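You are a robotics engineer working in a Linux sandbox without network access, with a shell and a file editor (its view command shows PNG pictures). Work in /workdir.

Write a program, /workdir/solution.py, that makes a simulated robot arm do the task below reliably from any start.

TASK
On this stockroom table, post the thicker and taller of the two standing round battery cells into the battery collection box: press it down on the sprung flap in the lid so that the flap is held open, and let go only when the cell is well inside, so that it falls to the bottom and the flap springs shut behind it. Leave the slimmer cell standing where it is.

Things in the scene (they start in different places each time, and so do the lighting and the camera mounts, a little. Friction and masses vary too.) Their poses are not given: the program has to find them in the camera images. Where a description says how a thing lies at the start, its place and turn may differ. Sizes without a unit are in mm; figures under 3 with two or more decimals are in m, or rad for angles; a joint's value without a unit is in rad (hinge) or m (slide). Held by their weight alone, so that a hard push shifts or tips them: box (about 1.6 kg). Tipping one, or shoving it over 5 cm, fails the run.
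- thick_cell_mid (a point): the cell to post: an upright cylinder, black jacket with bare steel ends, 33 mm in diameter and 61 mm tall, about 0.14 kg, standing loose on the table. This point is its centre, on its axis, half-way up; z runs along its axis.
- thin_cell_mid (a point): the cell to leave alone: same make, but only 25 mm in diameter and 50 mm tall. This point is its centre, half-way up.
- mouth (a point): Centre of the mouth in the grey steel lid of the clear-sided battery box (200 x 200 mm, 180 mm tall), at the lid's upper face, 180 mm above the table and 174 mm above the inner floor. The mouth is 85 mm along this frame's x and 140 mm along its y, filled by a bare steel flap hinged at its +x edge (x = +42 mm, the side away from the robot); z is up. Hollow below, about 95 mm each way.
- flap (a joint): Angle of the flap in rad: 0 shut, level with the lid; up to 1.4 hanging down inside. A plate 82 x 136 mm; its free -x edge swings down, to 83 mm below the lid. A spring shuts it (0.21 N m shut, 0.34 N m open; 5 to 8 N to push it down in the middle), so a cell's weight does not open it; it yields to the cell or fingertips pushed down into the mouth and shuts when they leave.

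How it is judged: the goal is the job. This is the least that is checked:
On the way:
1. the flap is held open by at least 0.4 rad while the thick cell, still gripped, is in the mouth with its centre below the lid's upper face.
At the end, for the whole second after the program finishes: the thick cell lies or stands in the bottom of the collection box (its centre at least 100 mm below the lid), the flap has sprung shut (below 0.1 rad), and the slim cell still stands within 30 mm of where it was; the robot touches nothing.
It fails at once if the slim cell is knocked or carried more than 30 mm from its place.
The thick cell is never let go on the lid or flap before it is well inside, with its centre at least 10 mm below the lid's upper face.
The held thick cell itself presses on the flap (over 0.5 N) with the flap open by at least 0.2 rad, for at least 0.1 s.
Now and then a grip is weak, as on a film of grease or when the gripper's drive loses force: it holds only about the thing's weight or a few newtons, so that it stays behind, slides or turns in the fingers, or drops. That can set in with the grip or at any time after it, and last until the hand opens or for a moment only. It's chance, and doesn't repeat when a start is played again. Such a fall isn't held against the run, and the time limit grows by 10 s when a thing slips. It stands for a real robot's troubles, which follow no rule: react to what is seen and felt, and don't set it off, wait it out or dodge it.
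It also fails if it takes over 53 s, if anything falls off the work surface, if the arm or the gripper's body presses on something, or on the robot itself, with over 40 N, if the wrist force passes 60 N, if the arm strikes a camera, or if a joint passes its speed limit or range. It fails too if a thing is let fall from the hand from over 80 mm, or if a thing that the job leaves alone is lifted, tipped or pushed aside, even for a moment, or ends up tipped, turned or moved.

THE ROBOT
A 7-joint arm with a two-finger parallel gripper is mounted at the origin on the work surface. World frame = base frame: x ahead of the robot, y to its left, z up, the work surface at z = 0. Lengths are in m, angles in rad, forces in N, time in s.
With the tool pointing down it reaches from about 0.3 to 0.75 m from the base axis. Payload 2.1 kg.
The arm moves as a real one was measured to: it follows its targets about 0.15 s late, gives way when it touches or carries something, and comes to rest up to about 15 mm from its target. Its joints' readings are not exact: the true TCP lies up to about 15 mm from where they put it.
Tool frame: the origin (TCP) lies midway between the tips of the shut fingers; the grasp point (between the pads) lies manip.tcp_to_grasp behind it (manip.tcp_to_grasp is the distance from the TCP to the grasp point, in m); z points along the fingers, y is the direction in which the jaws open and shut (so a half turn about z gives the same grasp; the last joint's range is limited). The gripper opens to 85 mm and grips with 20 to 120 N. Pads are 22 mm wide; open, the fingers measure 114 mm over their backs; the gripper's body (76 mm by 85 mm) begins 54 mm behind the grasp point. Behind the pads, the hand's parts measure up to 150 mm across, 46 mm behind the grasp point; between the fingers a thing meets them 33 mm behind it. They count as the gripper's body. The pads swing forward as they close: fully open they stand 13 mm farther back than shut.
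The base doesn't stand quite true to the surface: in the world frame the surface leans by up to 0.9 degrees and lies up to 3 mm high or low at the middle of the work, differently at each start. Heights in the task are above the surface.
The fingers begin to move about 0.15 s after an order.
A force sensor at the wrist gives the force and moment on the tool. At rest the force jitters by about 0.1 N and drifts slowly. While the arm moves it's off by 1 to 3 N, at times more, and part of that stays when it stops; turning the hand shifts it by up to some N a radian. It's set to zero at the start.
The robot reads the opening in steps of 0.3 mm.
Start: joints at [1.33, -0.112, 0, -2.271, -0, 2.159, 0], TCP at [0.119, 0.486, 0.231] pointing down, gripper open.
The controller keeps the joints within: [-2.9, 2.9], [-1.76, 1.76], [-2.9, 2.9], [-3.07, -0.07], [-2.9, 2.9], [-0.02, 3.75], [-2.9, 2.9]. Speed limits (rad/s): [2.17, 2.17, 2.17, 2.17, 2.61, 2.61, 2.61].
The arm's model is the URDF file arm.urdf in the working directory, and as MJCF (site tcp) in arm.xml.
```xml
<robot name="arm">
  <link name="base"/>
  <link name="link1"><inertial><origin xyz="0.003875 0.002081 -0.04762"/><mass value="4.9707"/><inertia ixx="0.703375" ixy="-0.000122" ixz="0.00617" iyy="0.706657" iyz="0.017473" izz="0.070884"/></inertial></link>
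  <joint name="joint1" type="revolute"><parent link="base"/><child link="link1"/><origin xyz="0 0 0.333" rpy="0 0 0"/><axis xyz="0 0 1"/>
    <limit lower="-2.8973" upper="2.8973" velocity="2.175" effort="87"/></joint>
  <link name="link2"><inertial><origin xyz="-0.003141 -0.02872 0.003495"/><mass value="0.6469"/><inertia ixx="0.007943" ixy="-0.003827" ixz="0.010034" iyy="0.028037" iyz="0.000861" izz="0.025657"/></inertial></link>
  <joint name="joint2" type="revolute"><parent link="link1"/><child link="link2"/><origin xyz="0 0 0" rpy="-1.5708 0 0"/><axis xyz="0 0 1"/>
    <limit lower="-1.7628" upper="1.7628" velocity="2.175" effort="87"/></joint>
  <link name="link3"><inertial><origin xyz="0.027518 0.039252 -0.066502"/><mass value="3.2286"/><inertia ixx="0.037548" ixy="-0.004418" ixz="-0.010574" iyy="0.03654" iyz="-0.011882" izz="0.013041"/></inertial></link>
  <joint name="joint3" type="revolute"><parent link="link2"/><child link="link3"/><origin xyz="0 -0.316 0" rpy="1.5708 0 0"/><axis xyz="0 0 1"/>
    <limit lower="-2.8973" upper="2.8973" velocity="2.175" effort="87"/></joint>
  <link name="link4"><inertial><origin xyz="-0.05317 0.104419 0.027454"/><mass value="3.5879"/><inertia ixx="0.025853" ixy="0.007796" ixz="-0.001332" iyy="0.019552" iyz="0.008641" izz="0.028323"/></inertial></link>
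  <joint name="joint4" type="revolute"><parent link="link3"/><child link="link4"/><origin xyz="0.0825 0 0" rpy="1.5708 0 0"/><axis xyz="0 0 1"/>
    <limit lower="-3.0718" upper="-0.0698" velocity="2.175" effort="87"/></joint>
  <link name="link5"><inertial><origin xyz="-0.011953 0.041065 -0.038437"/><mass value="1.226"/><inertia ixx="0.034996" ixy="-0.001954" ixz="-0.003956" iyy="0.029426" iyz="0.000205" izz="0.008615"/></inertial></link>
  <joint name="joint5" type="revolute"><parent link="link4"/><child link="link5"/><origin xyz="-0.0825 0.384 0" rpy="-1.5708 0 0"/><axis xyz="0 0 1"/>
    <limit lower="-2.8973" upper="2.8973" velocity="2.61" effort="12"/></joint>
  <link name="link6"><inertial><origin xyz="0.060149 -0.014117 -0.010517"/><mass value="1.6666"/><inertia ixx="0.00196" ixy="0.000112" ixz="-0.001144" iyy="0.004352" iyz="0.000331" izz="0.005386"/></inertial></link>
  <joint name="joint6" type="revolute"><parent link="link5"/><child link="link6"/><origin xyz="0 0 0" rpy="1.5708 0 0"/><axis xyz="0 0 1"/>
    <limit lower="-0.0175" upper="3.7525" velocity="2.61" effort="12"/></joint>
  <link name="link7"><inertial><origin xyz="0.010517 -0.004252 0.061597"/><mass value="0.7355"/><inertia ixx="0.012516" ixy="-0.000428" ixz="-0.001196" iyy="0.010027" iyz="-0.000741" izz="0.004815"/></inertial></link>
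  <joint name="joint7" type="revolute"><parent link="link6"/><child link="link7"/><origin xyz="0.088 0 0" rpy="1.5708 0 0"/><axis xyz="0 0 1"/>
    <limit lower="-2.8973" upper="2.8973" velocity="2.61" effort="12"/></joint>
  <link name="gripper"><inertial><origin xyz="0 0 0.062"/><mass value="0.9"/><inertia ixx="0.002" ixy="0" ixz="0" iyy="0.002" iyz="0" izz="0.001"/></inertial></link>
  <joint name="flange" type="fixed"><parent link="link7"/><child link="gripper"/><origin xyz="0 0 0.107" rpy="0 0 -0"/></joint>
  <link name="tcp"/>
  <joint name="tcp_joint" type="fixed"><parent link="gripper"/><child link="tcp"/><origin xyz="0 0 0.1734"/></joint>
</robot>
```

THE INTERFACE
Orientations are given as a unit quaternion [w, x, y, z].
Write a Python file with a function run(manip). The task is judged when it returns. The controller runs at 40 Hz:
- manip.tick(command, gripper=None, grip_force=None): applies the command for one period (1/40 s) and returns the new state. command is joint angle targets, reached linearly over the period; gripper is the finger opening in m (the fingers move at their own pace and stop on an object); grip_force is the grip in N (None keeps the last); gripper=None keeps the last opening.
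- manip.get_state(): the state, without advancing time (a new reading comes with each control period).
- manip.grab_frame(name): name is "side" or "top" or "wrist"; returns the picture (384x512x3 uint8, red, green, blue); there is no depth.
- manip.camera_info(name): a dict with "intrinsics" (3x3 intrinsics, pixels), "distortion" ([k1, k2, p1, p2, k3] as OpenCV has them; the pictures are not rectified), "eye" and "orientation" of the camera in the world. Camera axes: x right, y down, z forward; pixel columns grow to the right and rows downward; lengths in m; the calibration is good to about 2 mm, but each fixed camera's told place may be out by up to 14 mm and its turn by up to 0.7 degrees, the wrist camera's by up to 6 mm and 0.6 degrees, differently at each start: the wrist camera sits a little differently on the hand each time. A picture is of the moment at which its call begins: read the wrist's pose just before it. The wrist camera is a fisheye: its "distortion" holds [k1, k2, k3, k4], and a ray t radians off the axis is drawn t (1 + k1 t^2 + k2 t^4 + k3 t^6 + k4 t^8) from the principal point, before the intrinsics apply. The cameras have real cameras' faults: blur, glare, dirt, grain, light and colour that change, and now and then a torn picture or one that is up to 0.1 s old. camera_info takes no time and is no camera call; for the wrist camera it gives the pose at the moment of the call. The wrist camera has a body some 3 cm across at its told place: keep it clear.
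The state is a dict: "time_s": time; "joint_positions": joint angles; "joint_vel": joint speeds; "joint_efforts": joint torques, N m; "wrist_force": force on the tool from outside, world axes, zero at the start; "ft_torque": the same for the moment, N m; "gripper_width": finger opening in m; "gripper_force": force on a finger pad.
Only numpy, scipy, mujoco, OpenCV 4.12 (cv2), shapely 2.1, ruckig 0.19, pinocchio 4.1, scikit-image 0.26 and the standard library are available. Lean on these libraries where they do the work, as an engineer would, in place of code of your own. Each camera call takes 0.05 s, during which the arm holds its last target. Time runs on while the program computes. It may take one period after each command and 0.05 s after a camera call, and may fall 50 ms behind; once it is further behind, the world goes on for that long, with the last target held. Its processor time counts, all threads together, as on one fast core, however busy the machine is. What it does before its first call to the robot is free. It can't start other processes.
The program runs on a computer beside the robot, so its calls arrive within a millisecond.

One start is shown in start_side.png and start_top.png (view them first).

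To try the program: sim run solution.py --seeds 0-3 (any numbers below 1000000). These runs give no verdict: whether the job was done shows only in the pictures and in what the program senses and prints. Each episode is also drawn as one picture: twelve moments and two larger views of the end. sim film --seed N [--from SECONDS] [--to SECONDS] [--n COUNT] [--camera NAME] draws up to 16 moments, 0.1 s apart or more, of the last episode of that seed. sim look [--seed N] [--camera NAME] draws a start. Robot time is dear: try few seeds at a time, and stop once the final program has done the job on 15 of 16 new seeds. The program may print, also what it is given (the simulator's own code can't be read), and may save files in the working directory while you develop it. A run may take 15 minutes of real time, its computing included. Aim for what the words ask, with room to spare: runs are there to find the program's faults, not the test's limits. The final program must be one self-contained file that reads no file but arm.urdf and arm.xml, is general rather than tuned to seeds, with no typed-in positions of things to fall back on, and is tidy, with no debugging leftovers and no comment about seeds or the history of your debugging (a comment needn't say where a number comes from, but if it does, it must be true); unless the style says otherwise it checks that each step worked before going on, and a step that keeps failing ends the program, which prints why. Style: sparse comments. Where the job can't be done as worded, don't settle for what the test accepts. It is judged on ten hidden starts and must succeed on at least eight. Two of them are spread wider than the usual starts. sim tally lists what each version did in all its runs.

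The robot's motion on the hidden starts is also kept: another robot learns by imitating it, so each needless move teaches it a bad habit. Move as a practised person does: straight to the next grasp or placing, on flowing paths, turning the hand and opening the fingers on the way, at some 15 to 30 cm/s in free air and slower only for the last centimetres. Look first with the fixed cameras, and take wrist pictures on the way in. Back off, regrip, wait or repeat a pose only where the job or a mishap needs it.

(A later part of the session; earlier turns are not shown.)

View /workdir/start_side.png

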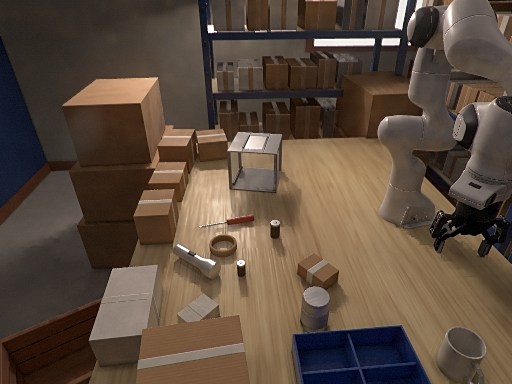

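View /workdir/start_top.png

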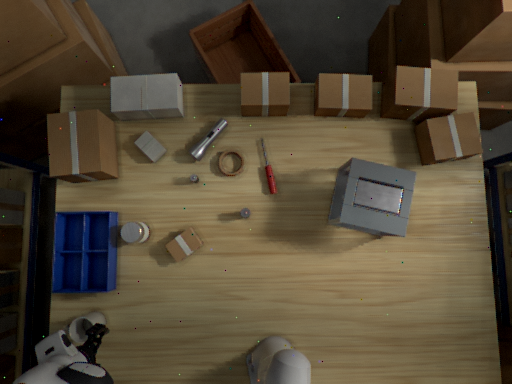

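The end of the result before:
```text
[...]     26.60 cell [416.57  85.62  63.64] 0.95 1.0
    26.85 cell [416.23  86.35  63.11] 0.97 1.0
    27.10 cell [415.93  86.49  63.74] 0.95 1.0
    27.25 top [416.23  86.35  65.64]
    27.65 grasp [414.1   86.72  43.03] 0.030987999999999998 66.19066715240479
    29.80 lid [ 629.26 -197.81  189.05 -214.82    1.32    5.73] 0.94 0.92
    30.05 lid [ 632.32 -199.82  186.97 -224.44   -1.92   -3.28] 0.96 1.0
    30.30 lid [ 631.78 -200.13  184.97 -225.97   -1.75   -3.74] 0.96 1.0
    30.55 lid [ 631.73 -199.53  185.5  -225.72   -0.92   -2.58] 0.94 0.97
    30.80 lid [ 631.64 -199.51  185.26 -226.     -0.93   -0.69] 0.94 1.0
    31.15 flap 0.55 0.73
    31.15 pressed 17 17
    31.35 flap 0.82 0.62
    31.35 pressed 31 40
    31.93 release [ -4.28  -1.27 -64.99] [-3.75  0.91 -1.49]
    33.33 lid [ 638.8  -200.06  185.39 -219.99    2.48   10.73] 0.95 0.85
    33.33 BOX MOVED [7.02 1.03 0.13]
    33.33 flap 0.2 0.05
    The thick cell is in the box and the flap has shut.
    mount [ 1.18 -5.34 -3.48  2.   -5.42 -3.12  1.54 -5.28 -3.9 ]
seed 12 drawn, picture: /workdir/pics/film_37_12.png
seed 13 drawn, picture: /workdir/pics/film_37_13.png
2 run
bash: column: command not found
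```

```bash
cd /workdir; python3 dev/mock.py 0 10 | cut -c1-50 | paste - - - - - | cut -c1-260; python3 dev/show.py 13 9 27 10 | cut -c1-165; sim film --seed 13 --from 12 --to 27 --n 16 --camera side; sim tally | tail -4
```

View /workdir/pics/m_f.png

View /workdir/pics/part_3_13.png

```text
0 None t=10.3 v=0.37 zmin=0.042 ['The thick cell i	0 stay t=13.4 v=0.51 zmin=0.040 ['Mishap: the cell	0 drop t=31.8 v=0.59 zmin=0.011 ['Mishap: the cell	0 slide t=21.1 v=0.46 zmin=0.014 ['Mishap: the cel	0 lid t=30.9 v=0.54 zmin=0.018 ['Mishap: the cell 
1 None t=9.5 v=0.33 zmin=0.041 ['The thick cell is	1 stay t=12.1 v=0.33 zmin=0.040 ['Mishap: the cell	1 drop t=9.0 v=0.29 zmin=0.041 ['Mishap: the cell 	1 slide t=20.1 v=0.40 zmin=0.014 ['Mishap: the cel	1 lid t=33.7 v=0.55 zmin=0.017 ['Mishap: the cell 
2 None t=10.3 v=0.32 zmin=0.041 ['The thick cell i	2 stay t=13.3 v=0.39 zmin=0.040 ['Mishap: the cell	2 drop t=30.3 v=0.59 zmin=0.013 ['Mishap: the cell	2 slide t=21.0 v=0.46 zmin=0.014 ['Mishap: the cel	2 lid t=33.8 v=0.55 zmin=0.018 ['Mishap: the cell 
3 None t=10.1 v=0.28 zmin=0.040 ['The thick cell i	3 stay t=13.1 v=0.40 zmin=0.040 ['Mishap: the cell	3 drop t=31.5 v=0.65 zmin=0.013 ['Mishap: the cell	3 slide t=20.6 v=0.28 zmin=0.015 ['Mishap: the cel	3 lid t=34.5 v=0.54 zmin=0.015 ['Mishap: the cell 
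4 None t=9.5 v=0.38 zmin=0.040 ['The thick cell is	4 stay t=12.1 v=0.38 zmin=0.040 ['Mishap: the cell	4 drop t=31.8 v=0.53 zmin=0.013 ['Mishap: the cell	4 slide t=20.1 v=0.38 zmin=0.014 ['Mishap: the cel	4 lid t=31.1 v=0.59 zmin=0.016 ['Mishap: the cell 
5 None t=9.2 v=0.33 zmin=0.040 ['The thick cell is	5 stay t=11.7 v=0.33 zmin=0.040 ['Mishap: the cell	5 drop t=31.7 v=0.59 zmin=0.011 ['Mishap: the cell	5 slide t=19.9 v=0.33 zmin=0.014 ['Mishap: the cel	5 lid t=32.2 v=0.64 zmin=0.016 ['Mishap: the cell 
6 None t=10.1 v=0.46 zmin=0.041 ['The thick cell i	6 stay t=12.6 v=0.46 zmin=0.041 ['Mishap: the cell	6 drop t=31.3 v=0.56 zmin=0.013 ['Mishap: the cell	6 slide t=20.9 v=0.46 zmin=0.014 ['Mishap: the cel	6 lid t=34.5 v=0.55 zmin=0.015 ['Mishap: the cell 
7 None t=9.4 v=0.33 zmin=0.040 ['The thick cell is	7 stay t=11.9 v=0.33 zmin=0.040 ['Mishap: the cell	7 drop t=31.1 v=0.55 zmin=0.013 ['Mishap: the cell	7 slide t=20.1 v=0.41 zmin=0.014 ['Mishap: the cel	7 lid t=33.6 v=0.65 zmin=0.015 ['Mishap: the cell 
8 None t=9.5 v=0.27 zmin=0.041 ['The thick cell is	8 stay t=12.0 v=0.27 zmin=0.040 ['Mishap: the cell	8 drop t=42.6 v=0.59 zmin=0.009 ['Mishap: the cell	8 slide t=20.0 v=0.41 zmin=0.014 ['Mishap: the cel	8 lid t=30.7 v=0.47 zmin=0.017 ['Mishap: the cell 
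9 None t=9.7 v=0.31 zmin=0.040 ['The thick cell is	9 stay t=12.2 v=0.31 zmin=0.040 ['Mishap: the cell	9 drop t=31.1 v=0.53 zmin=0.013 ['Mishap: the cell	9 slide t=20.2 v=0.34 zmin=0.014 ['Mishap: the cel	9 lid t=42.6 v=0.65 zmin=0.010 ['Mishap: the cell 
9.03 [135.1 472.6 229. ] v224 err [-2.8  4.4 -0.8] tilt [0.3 0.5] trim [ 3.3 -0.5 -1.1] F [ 0.   1.4 -0.8] M [ 8.2 10.9  1.8] w66.0 0
9.28 [118.3 490.2 224.2] v 28 err [-1.   4.9 -5.6] tilt [0.1 0.2] trim [ 4.6 -3.7  1.2] F [-1.3 -0.5 -1.3] M [-12.4  11.1   1.1] w66.0 0
10.35 [124.7 486.  229. ] v  0 err [ 5.2  0.8 -0.7] tilt [0.  0.2] trim [ 2.3 -6.1  4.4] F [0.3 0.3 0.1] M [-1.9  0.3  0.3] w66.0 0
10.60 [128.4 478.5 228.3] v122 err [ 2.1 -1.6 -1.3] tilt [-0.1 -0.3] trim [-0.4 -6.9  5.1] F [-1.4  0.3 -0.3] M [13.3 16.1  0.1] w66.0 0
10.85 [175.  441.9 232.4] v299 err [ 4.9 -6.   3.9] tilt [-0.5 -2.4] trim [ 0.5 -5.1  4.6] F [0.7 0.  0.4] M [ 5.5 -0.9  0.6] w66.0 0
11.10 [231.3 403.5 229.4] v250 err [ 7.7 -4.9  2.9] tilt [-0.4 -6.3] trim [-0.4 -4.7  1.4] F [0.1 0.2 0.5] M [17.4 -5.1  0.3] w66.0 0
11.35 [281.6 365.4 223.7] v259 err [ 4.6 -3.6 -0. ] tilt [  1.7 -13.6] trim [-1.  -4.4  0. ] F [0.9 0.2 0.9] M [44.3  0.4  1. ] w66.0 0
11.60 [332.9 326.8 216.2] v251 err [ 2.5 -2.7 -3.7] tilt [  7.  -21.2] trim [-1.2 -4.   0.7] F [ 0.2  0.2 -0. ] M [68.3 16.1 -0. ] w66.0 0
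11.85 [382.2 285.4 211. ] v268 err [-1.5 -4.8 -3.7] tilt [ 14.9 -26.8] trim [ 0.1 -2.4  4.3] F [ 0.6  2.1 -1.2] M [89.1 45.1  0.3] w66.0 0
12.10 [438.  246.9 206.2] v270 err [ 1.1 -3.9 -1.7] tilt [ 23.6 -27.8] trim [1.9 0.  5.8] F [-0.2 -0.3  0.1] M [94.2 71.8 -1.4] w66.0 0
12.35 [491.5 208.7 199. ] v267 err [ 1.6 -3.1  0.6] tilt [ 29.9 -26.2] trim [2.4 1.1 6.4] F [-1.5  0.5 -1.5] M [ 92.  101.9  -4.7] w66.0 0
12.60 [543.3 169.  188.4] v265 err [ 1.  -4.1  4.1] tilt [ 31.8 -25.6] trim [2.5 2.8 3.6] F [-1.   1.2 -0.5] M [85.1 97.7 -2.3] w66.0 0
12.85 [595.1 132.6 160.7] v282 err [ 0.7 -2.   2.1] tilt [ 31.3 -25.9] trim [2.4 4.9 1. ] F [1.2 1.2 0.7] M [81.8 87.   1.2] w66.0 0
13.15 [615.5 121.1  93. ] v200 err [ 0.2  1.7 -5.8] tilt [ 30.6 -25.8] trim [1.6 6.1 0.8] F [-1.6 -1.3 -2.1] M [ 95.6 123.3 -11.1] w66.0 0
13.50 [628.9 137.9  60.1] v 49 err [ 4.9  6.6 -4.5] tilt [ 28.2 -29.3] trim [0.3 2.5 0.8] F [ 0.2  1.5 -1.2] M [119.1  80.5  19.8] w66.0 0
13.80 [617.1 121.3  62.9] v 27 err [ 4.4  2.  -1.8] tilt [ 23.8 -33.3] trim [-2.9 -1.1  3.9] F [ 0.3 -0.4  0.1] M [105.8  70.8  -2.4] w66.0 0
14.05 [613.8 119.5  60.9] v 36 err [ 1.1  0.3 -0.8] tilt [ 23.2 -33.5] trim [-5.4 -2.   5. ] F [-0.   0.3  0.5] M [109.6  69.8  -0.6] w66.0 0
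14.30 [608.9 117.7  53.2] v 45 err [-3.9 -1.6  1.5] tilt [ 22.7 -33.7] trim [-4.3 -1.3  4.6] F [-0.2 -0.1 -0.4] M [110.5  67.9  -0.8] w66.0 0
14.55 [605.8 118.9  41.7] v 41 err [-7.  -0.4  0. ] tilt [ 22.5 -33.4] trim [-0.2 -0.5  4.1] F [ 0.6  0.7 -0.7] M [113.5  70.6  -1. ] w66.0 0
14.80 [609.2 118.6  32.4] v 44 err [-3.5 -0.7  0.7] tilt [ 23.  -33.2] trim [ 4.3 -0.2  4. ] F [ 0.   0.1 -0.3] M [110.7  68.8  -0.1] w66.0 0
15.05 [612.8 118.8  21.7] v 45 err [ 0.1 -0.4 -0. ] tilt [ 23.2 -33.2] trim [5.5 0.4 3.7] F [ 0.2 -0.4 -0.1] M [111.1  70.    0.5] w66.0 0
15.30 [612.8 118.7  14.1] v  3 err [ 0.  -0.5 -0.6] tilt [ 23.1 -33.3] trim [5.3 0.6 3.9] F [0.1 0.1 0. ] M [108.   71.9  -3.1] w60.2 0
15.55 [613.6 119.2  14.9] v  2 err [ 0.9 -0.1  0.2] tilt [ 23.2 -33.2] trim [5.  0.9 4.1] F [ 0.3  0.3 -1.3] M [133.5  79.5   2.8] w30.5 90
15.80 [613.1 120.   14.8] v 19 err [ 0.4  0.7 -3.6] tilt [ 23.3 -33. ] trim [4.3 1.  4.2] F [ 0.6  0.2 -0.9] M [111.8  67.    4.5] w30.5 90
16.05 [613.1 119.8  30.4] v125 err [ 0.4  0.5 -8.4] tilt [ 21.9 -30.7] trim [4.8 0.  7.7] F [-0.4  1.1 -1.5] M [131.3  86.6  -1.6] w30.5 90
16.30 [615.7 116.3  61.1] v103 err [ 3.  -3.   1.7] tilt [ 18.2 -25.6] trim [3.1 0.9 9.1] F [-0.4  0.8 -2.3] M [102.8  64.4  -0.3] w30.5 90
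16.55 [614.  113.8  83.1] v 89 err [ 1.2 -5.5  3.1] tilt [ 12.6 -18.4] trim [1.5 3.7 8. ] F [-0.8  0.4 -1.4] M [75.7 55.5 -4.4] w30.5 90
16.80 [615.9 113.8 102.5] v 65 err [ 3.1 -5.5  2.9] tilt [  7.7 -10. ] trim [-0.6  8.6  6.3] F [ 1.8 -0.2 -1.6] M [36.1 19.2  1.2] w30.5 90
17.05 [612.8 121.2 119.1] v 81 err [ 0.   1.9 -1.2] tilt [ 2.7 -3.1] trim [-1.7 10.2  6. ] F [ 0.7  0.5 -2.6] M [12.1  2.5 -0.5] w30.5 90
17.30 [612.7 123.4 141.2] v 85 err [-0.   4.1  0.5] tilt [0.1 0.3] trim [-1.6  7.8  6.4] F [ 1.  -0.7 -1.2] M [ -9.1 -10.2   1.1] w30.5 90
17.55 [610.5 124.7 149.5] v 33 err [-2.2  5.5  1.1] tilt [-0.3  0.4] trim [-1.4  3.9  5. ] F [ 0.3 -0.5 -2.3] M [-5.6 -8.9  0.4] w30.5 90
17.80 [604.9 122.7 174.9] v167 err [-1.4  4.4 -3. ] tilt [-0.5  0.4] trim [1.  0.2 6.3] F [ 0.4 -1.6 -2.3] M [ -3.1 -13.7   0.2] w30.5 90
18.05 [587.  116.4 207.5] v141 err [1.2 1.5 5.2] tilt [-0.5  0.5] trim [ 0.5 -2.5  4.9] F [ 0.8 -0.6  0.4] M [  4.1 -12.8   0.4] w30.5 90
18.30 [555.7 103.7 215.4] v133 err [-0.9 -6.5  0.4] tilt [-2.1  2.3] trim [-0.4 -0.4  2.6] F [ 0.5 -0.  -1.7] M [-17.5 -14.8   2.6] w30.5 90
18.55 [523.5 101.7 218.7] v128 err [-1.4 -3.3 -0.9] tilt [-4.9  8.9] trim [-0.4  3.5  3.2] F [ 0.8  0.  -2.3] M [-37.5 -27.1   0.9] w30.5 90
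18.80 [491.3  98.2 219.1] v130 err [-1.5 -1.7 -0.1] tilt [-6.7 18.5] trim [-0.2  5.1  3.5] F [ 1.1 -1.3  1.4] M [-77.2 -31.3   1.6] w30.5 90
19.05 [460.1  94.  211.2] v135 err [-1.6 -0.7 -1. ] tilt [-6.  28.2] trim [0.1 5.9 3.5] F [ 1.  -1.4 -0.8] M [-115.7  -28.5    0.7] w30.5 90
19.30 [429.9  89.2 192.3] v136 err [-4.6 -1.1 -3.2] tilt [-3.5 35.8] trim [0.9 6.3 3.9] F [-0.4 -0.8  2.3] M [-145.2   -7.1   10.7] w30.5 90
19.55 [415.7  85.5 167. ] v115 err [-1.3 -2.  -1.6] tilt [-0.3 39.8] trim [2.3 7.6 4.3] F [-1.6 -0.9 -1.8] M [-165.4    0.9    5.4] w30.5 90
19.80 [410.3  89.2 137.5] v136 err [0.1 2.7 1.7] tilt [-0.  40.8] trim [2.9 7.6 4.4] F [ 0.2 -1.1 -1. ] M [-164.    -0.2    2.9] w30.5 90
20.05 [410.   89.8  99.5] v143 err [0.1 3.5 1.8] tilt [-0.8 40.7] trim [2.2 4.8 3.1] F [-0.3  0.4 -1.5] M [-173.8   -4.1    2.5] w30.5 90
20.30 [410.3  87.5  79.2] v 47 err [ 0.4  1.2 -2.7] tilt [-1.2 40.7] trim [2.8 3.  4.5] F [-0.2 -0.5 -1.8] M [-167.8   -9.5   -1.3] w30.5 90
20.55 [410.3  86.4  70.1] v 31 err [ 0.4 -0.   0.4] tilt [-0.9 40.7] trim [2.4 2.6 5.2] F [ 0.8 -0.8 -2. ] M [-168.8   -4.9    0.7] w30.5 90
20.80 [409.5  85.5  61.6] v 40 err [-0.4 -0.9  1.5] tilt [-0.7 40.7] trim [2.3 2.9 4.5] F [ 0.  -0.5 -2. ] M [-166.    -3.6    2.3] w30.5 90
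21.05 [408.9  86.3  51. ] v 42 err [-1.  -0.1  1. ] tilt [-0.7 40.6] trim [3.  3.4 3.6] F [ 0.3 -0.5 -2. ] M [-167.9   -2.6    2.1] w30.5 90
21.30 [410.   86.7  40.4] v 42 err [0.1 0.3 0.4] tilt [-0.7 40.5] trim [3.3 3.2 3.2] F [ 0.7  0.2 -1.9] M [-166.9   -3.     1.9] w30.5 90
21.55 [410.2  86.4  29.9] v 40 err [ 0.3  0.1 -0.1] tilt [-0.8 40.6] trim [3.1 3.1 3.1] F [ 0.3 -0.4 -2. ] M [-167.4   -2.9    1.6] w30.5 90
21.80 [410.7  86.9  22.4] v  7 err [0.8 0.5 2.1] tilt [-0.7 40.6] trim [2.9 2.9 3. ] F [-1.1 -1.4  5.8] M [-52.   37.2  32.3] w30.5 91
22.05 [410.3  87.6  22. ] v  3 err [0.4 1.2 2.4] tilt [-0.8 40.7] trim [2.3 2.3 1.1] F [ 0.6 -0.4 -0.2] M [-136.8   -3.2    1. ] w62.2 0
22.30 [409.7  87.7  21.2] v  1 err [-0.1  1.7  1.4] tilt [-0.9 40.7] trim [ 2.2  1.3 -0.4] F [ 0.4 -0.7  0. ] M [-137.5   -3.     2.2] w66.0 0
22.55 [412.   81.   23.5] v 64 err [ 1.9  2.9 -5.2] tilt [-0.3 40.5] trim [ 1.9 -0.8  0.5] F [-0.2  0.4 -0.6] M [-136.4   -0.7    2.4] w66.0 0
22.80 [414.5  69.2  35.5] v 68 err [ 4.3 -1.3 -3.6] tilt [-0.1 40.3] trim [-0.7 -0.6  3.8] F [ 0.1  0.  -0.7] M [-137.7   -3.2    0.1] w66.0 0
23.05 [411.3  64.1  50.2] v 57 err [ 1.   0.2 -0.1] tilt [-0.6 40.5] trim [-3.   0.1  4.9] F [ 0.2  0.2 -0.7] M [-135.6   -1.5    2.8] w66.0 0
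23.30 [409.6  58.9  62.5] v 50 err [-0.8  0.6  0.5] tilt [-0.8 40.5] trim [-2.9 -0.3  4.7] F [-0.3 -0.6 -1.2] M [-136.6   -3.     1.9] w66.0 0
23.55 [399.7  54.6  68.2] v 46 err [-10.8   0.7  -6. ] tilt [-1.7 39.6] trim [ 0.1 -0.5  5.8] F [-0.5 -0.5 -0.8] M [-139.     1.8    9.1] w66.0 0
23.80 [405.2  50.8  83.2] v 83 err [-5.3  0.4 -3.4] tilt [-1.5 34.8] trim [ 6.5 -0.3  9.1] F [ 0.5 -1.5 -1.8] M [-123.2   -6.4    0.8] w66.0 0
24.05 [410.8  51.  100.3] v 61 err [0.2 3.4 1.1] tilt [-0.8 25.8] trim [ 8.1 -1.8  9.7] F [ 0.8 -0.5 -1. ] M [-87.3  -5.4   0.3] w66.0 0
24.30 [411.1  47.  114.1] v 54 err [0.5 1.2 2.1] tilt [ 0.  15.4] trim [ 7.8 -3.8  8.6] F [0.8 1.  0.1] M [-56.6  -2.    0.2] w66.0 0
24.55 [413.   46.5 128. ] v 63 err [2.4 1.9 3.1] tilt [0.6 6.3] trim [ 7.2 -4.6  7.3] F [-0.3 -0.4  0.2] M [-23.1   0.    1.2] w66.0 0
24.80 [415.2  44.5 139.4] v 43 err [4.5 0.5 1.6] tilt [1.  0.6] trim [ 4.  -6.   5.6] F [ 0.3 -0.  -0.6] M [-3.  -0.5 -0.5] w66.0 0
25.05 [413.   41.9 146.2] v 30 err [ 2.3 -2.1  1.2] tilt [ 0.5 -0.3] trim [ 1.2 -5.1  5. ] F [ 0.2  0.1 -0.3] M [-4.7 -3.   0.1] w66.0 0
25.30 [409.9  41.3 165. ] v157 err [-0.8 -3.3 -6.7] tilt [-0.7 -0.5] trim [ 1.2 -3.3  5.4] F [ 0.3  0.  -0.3] M [-5.6 -5.7  0.3] w66.0 0
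25.55 [411.9  49.6 209.9] v184 err [ 1.4 -1.8 -0.4] tilt [-0.  -0.5] trim [ 0.7 -1.7  5.9] F [-0.  -1.7 -1.6] M [-13.7  -2.6   4.2] w66.0 0
25.80 [409.5  75.8 217. ] v113 err [-0.6  1.8  8.9] tilt [ 0.9 -0.3] trim [-0.7 -1.8  3.7] F [-0.1  0.8  2. ] M [11.4  5.7  0.8] w66.0 0
26.05 [409.7  77.  190.5] v120 err [-0.3 -1.4  3. ] tilt [ 0.4 -0.3] trim [ 0.6 -2.4  1.9] F [ 0.5 -0.8 -1.1] M [-5.8  1.6  1.3] w66.0 0
26.40 [417.8  80.5 141.7] v155 err [ 3.4 -2.8  5.4] tilt [0.6 0. ] trim [-0.8 -1.   0.7] F [-0.6  1.4  0.9] M [-1.9 -0.6 -1.8] w66.0 0
26.70 [417.4  82.8  92. ] v137 err [-0.2 -2.6  2.2] tilt [-0.4  0.1] trim [-2.3  0.9 -0.4] F [ 0.3 -1.2 -0.5] M [-4.7  8.9  0.5] w66.0 0
27.00 [416.9  84.7  60.1] v 76 err [-0.6 -0.7 -2. ] tilt [-0.6  0. ] trim [-2.4  2.2 -0.5] F [ 0.5  0.4 -0.3] M [-5.   0.2 -0.1] w66.0 0
picture: /workdir/pics/part_3_13.png
version 6, dev/cur.py: 3 runs, on seeds 5-7; peak wrist force 8 N, highest fall 44 mm, largest shift of a thing to be left alone 0 mm
version 7, dev/cur.py: 3 runs, on seeds 8-10; peak wrist force 10 N, highest fall 48 mm, largest shift of a thing to be left alone 0 mm
version 8, dev/cur.py: 2 runs, on seeds 12-13; peak wrist force 11 N, highest fall 125 mm, largest shift of a thing to be left alone 0 mm
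The program as it stands hasn't run.
```

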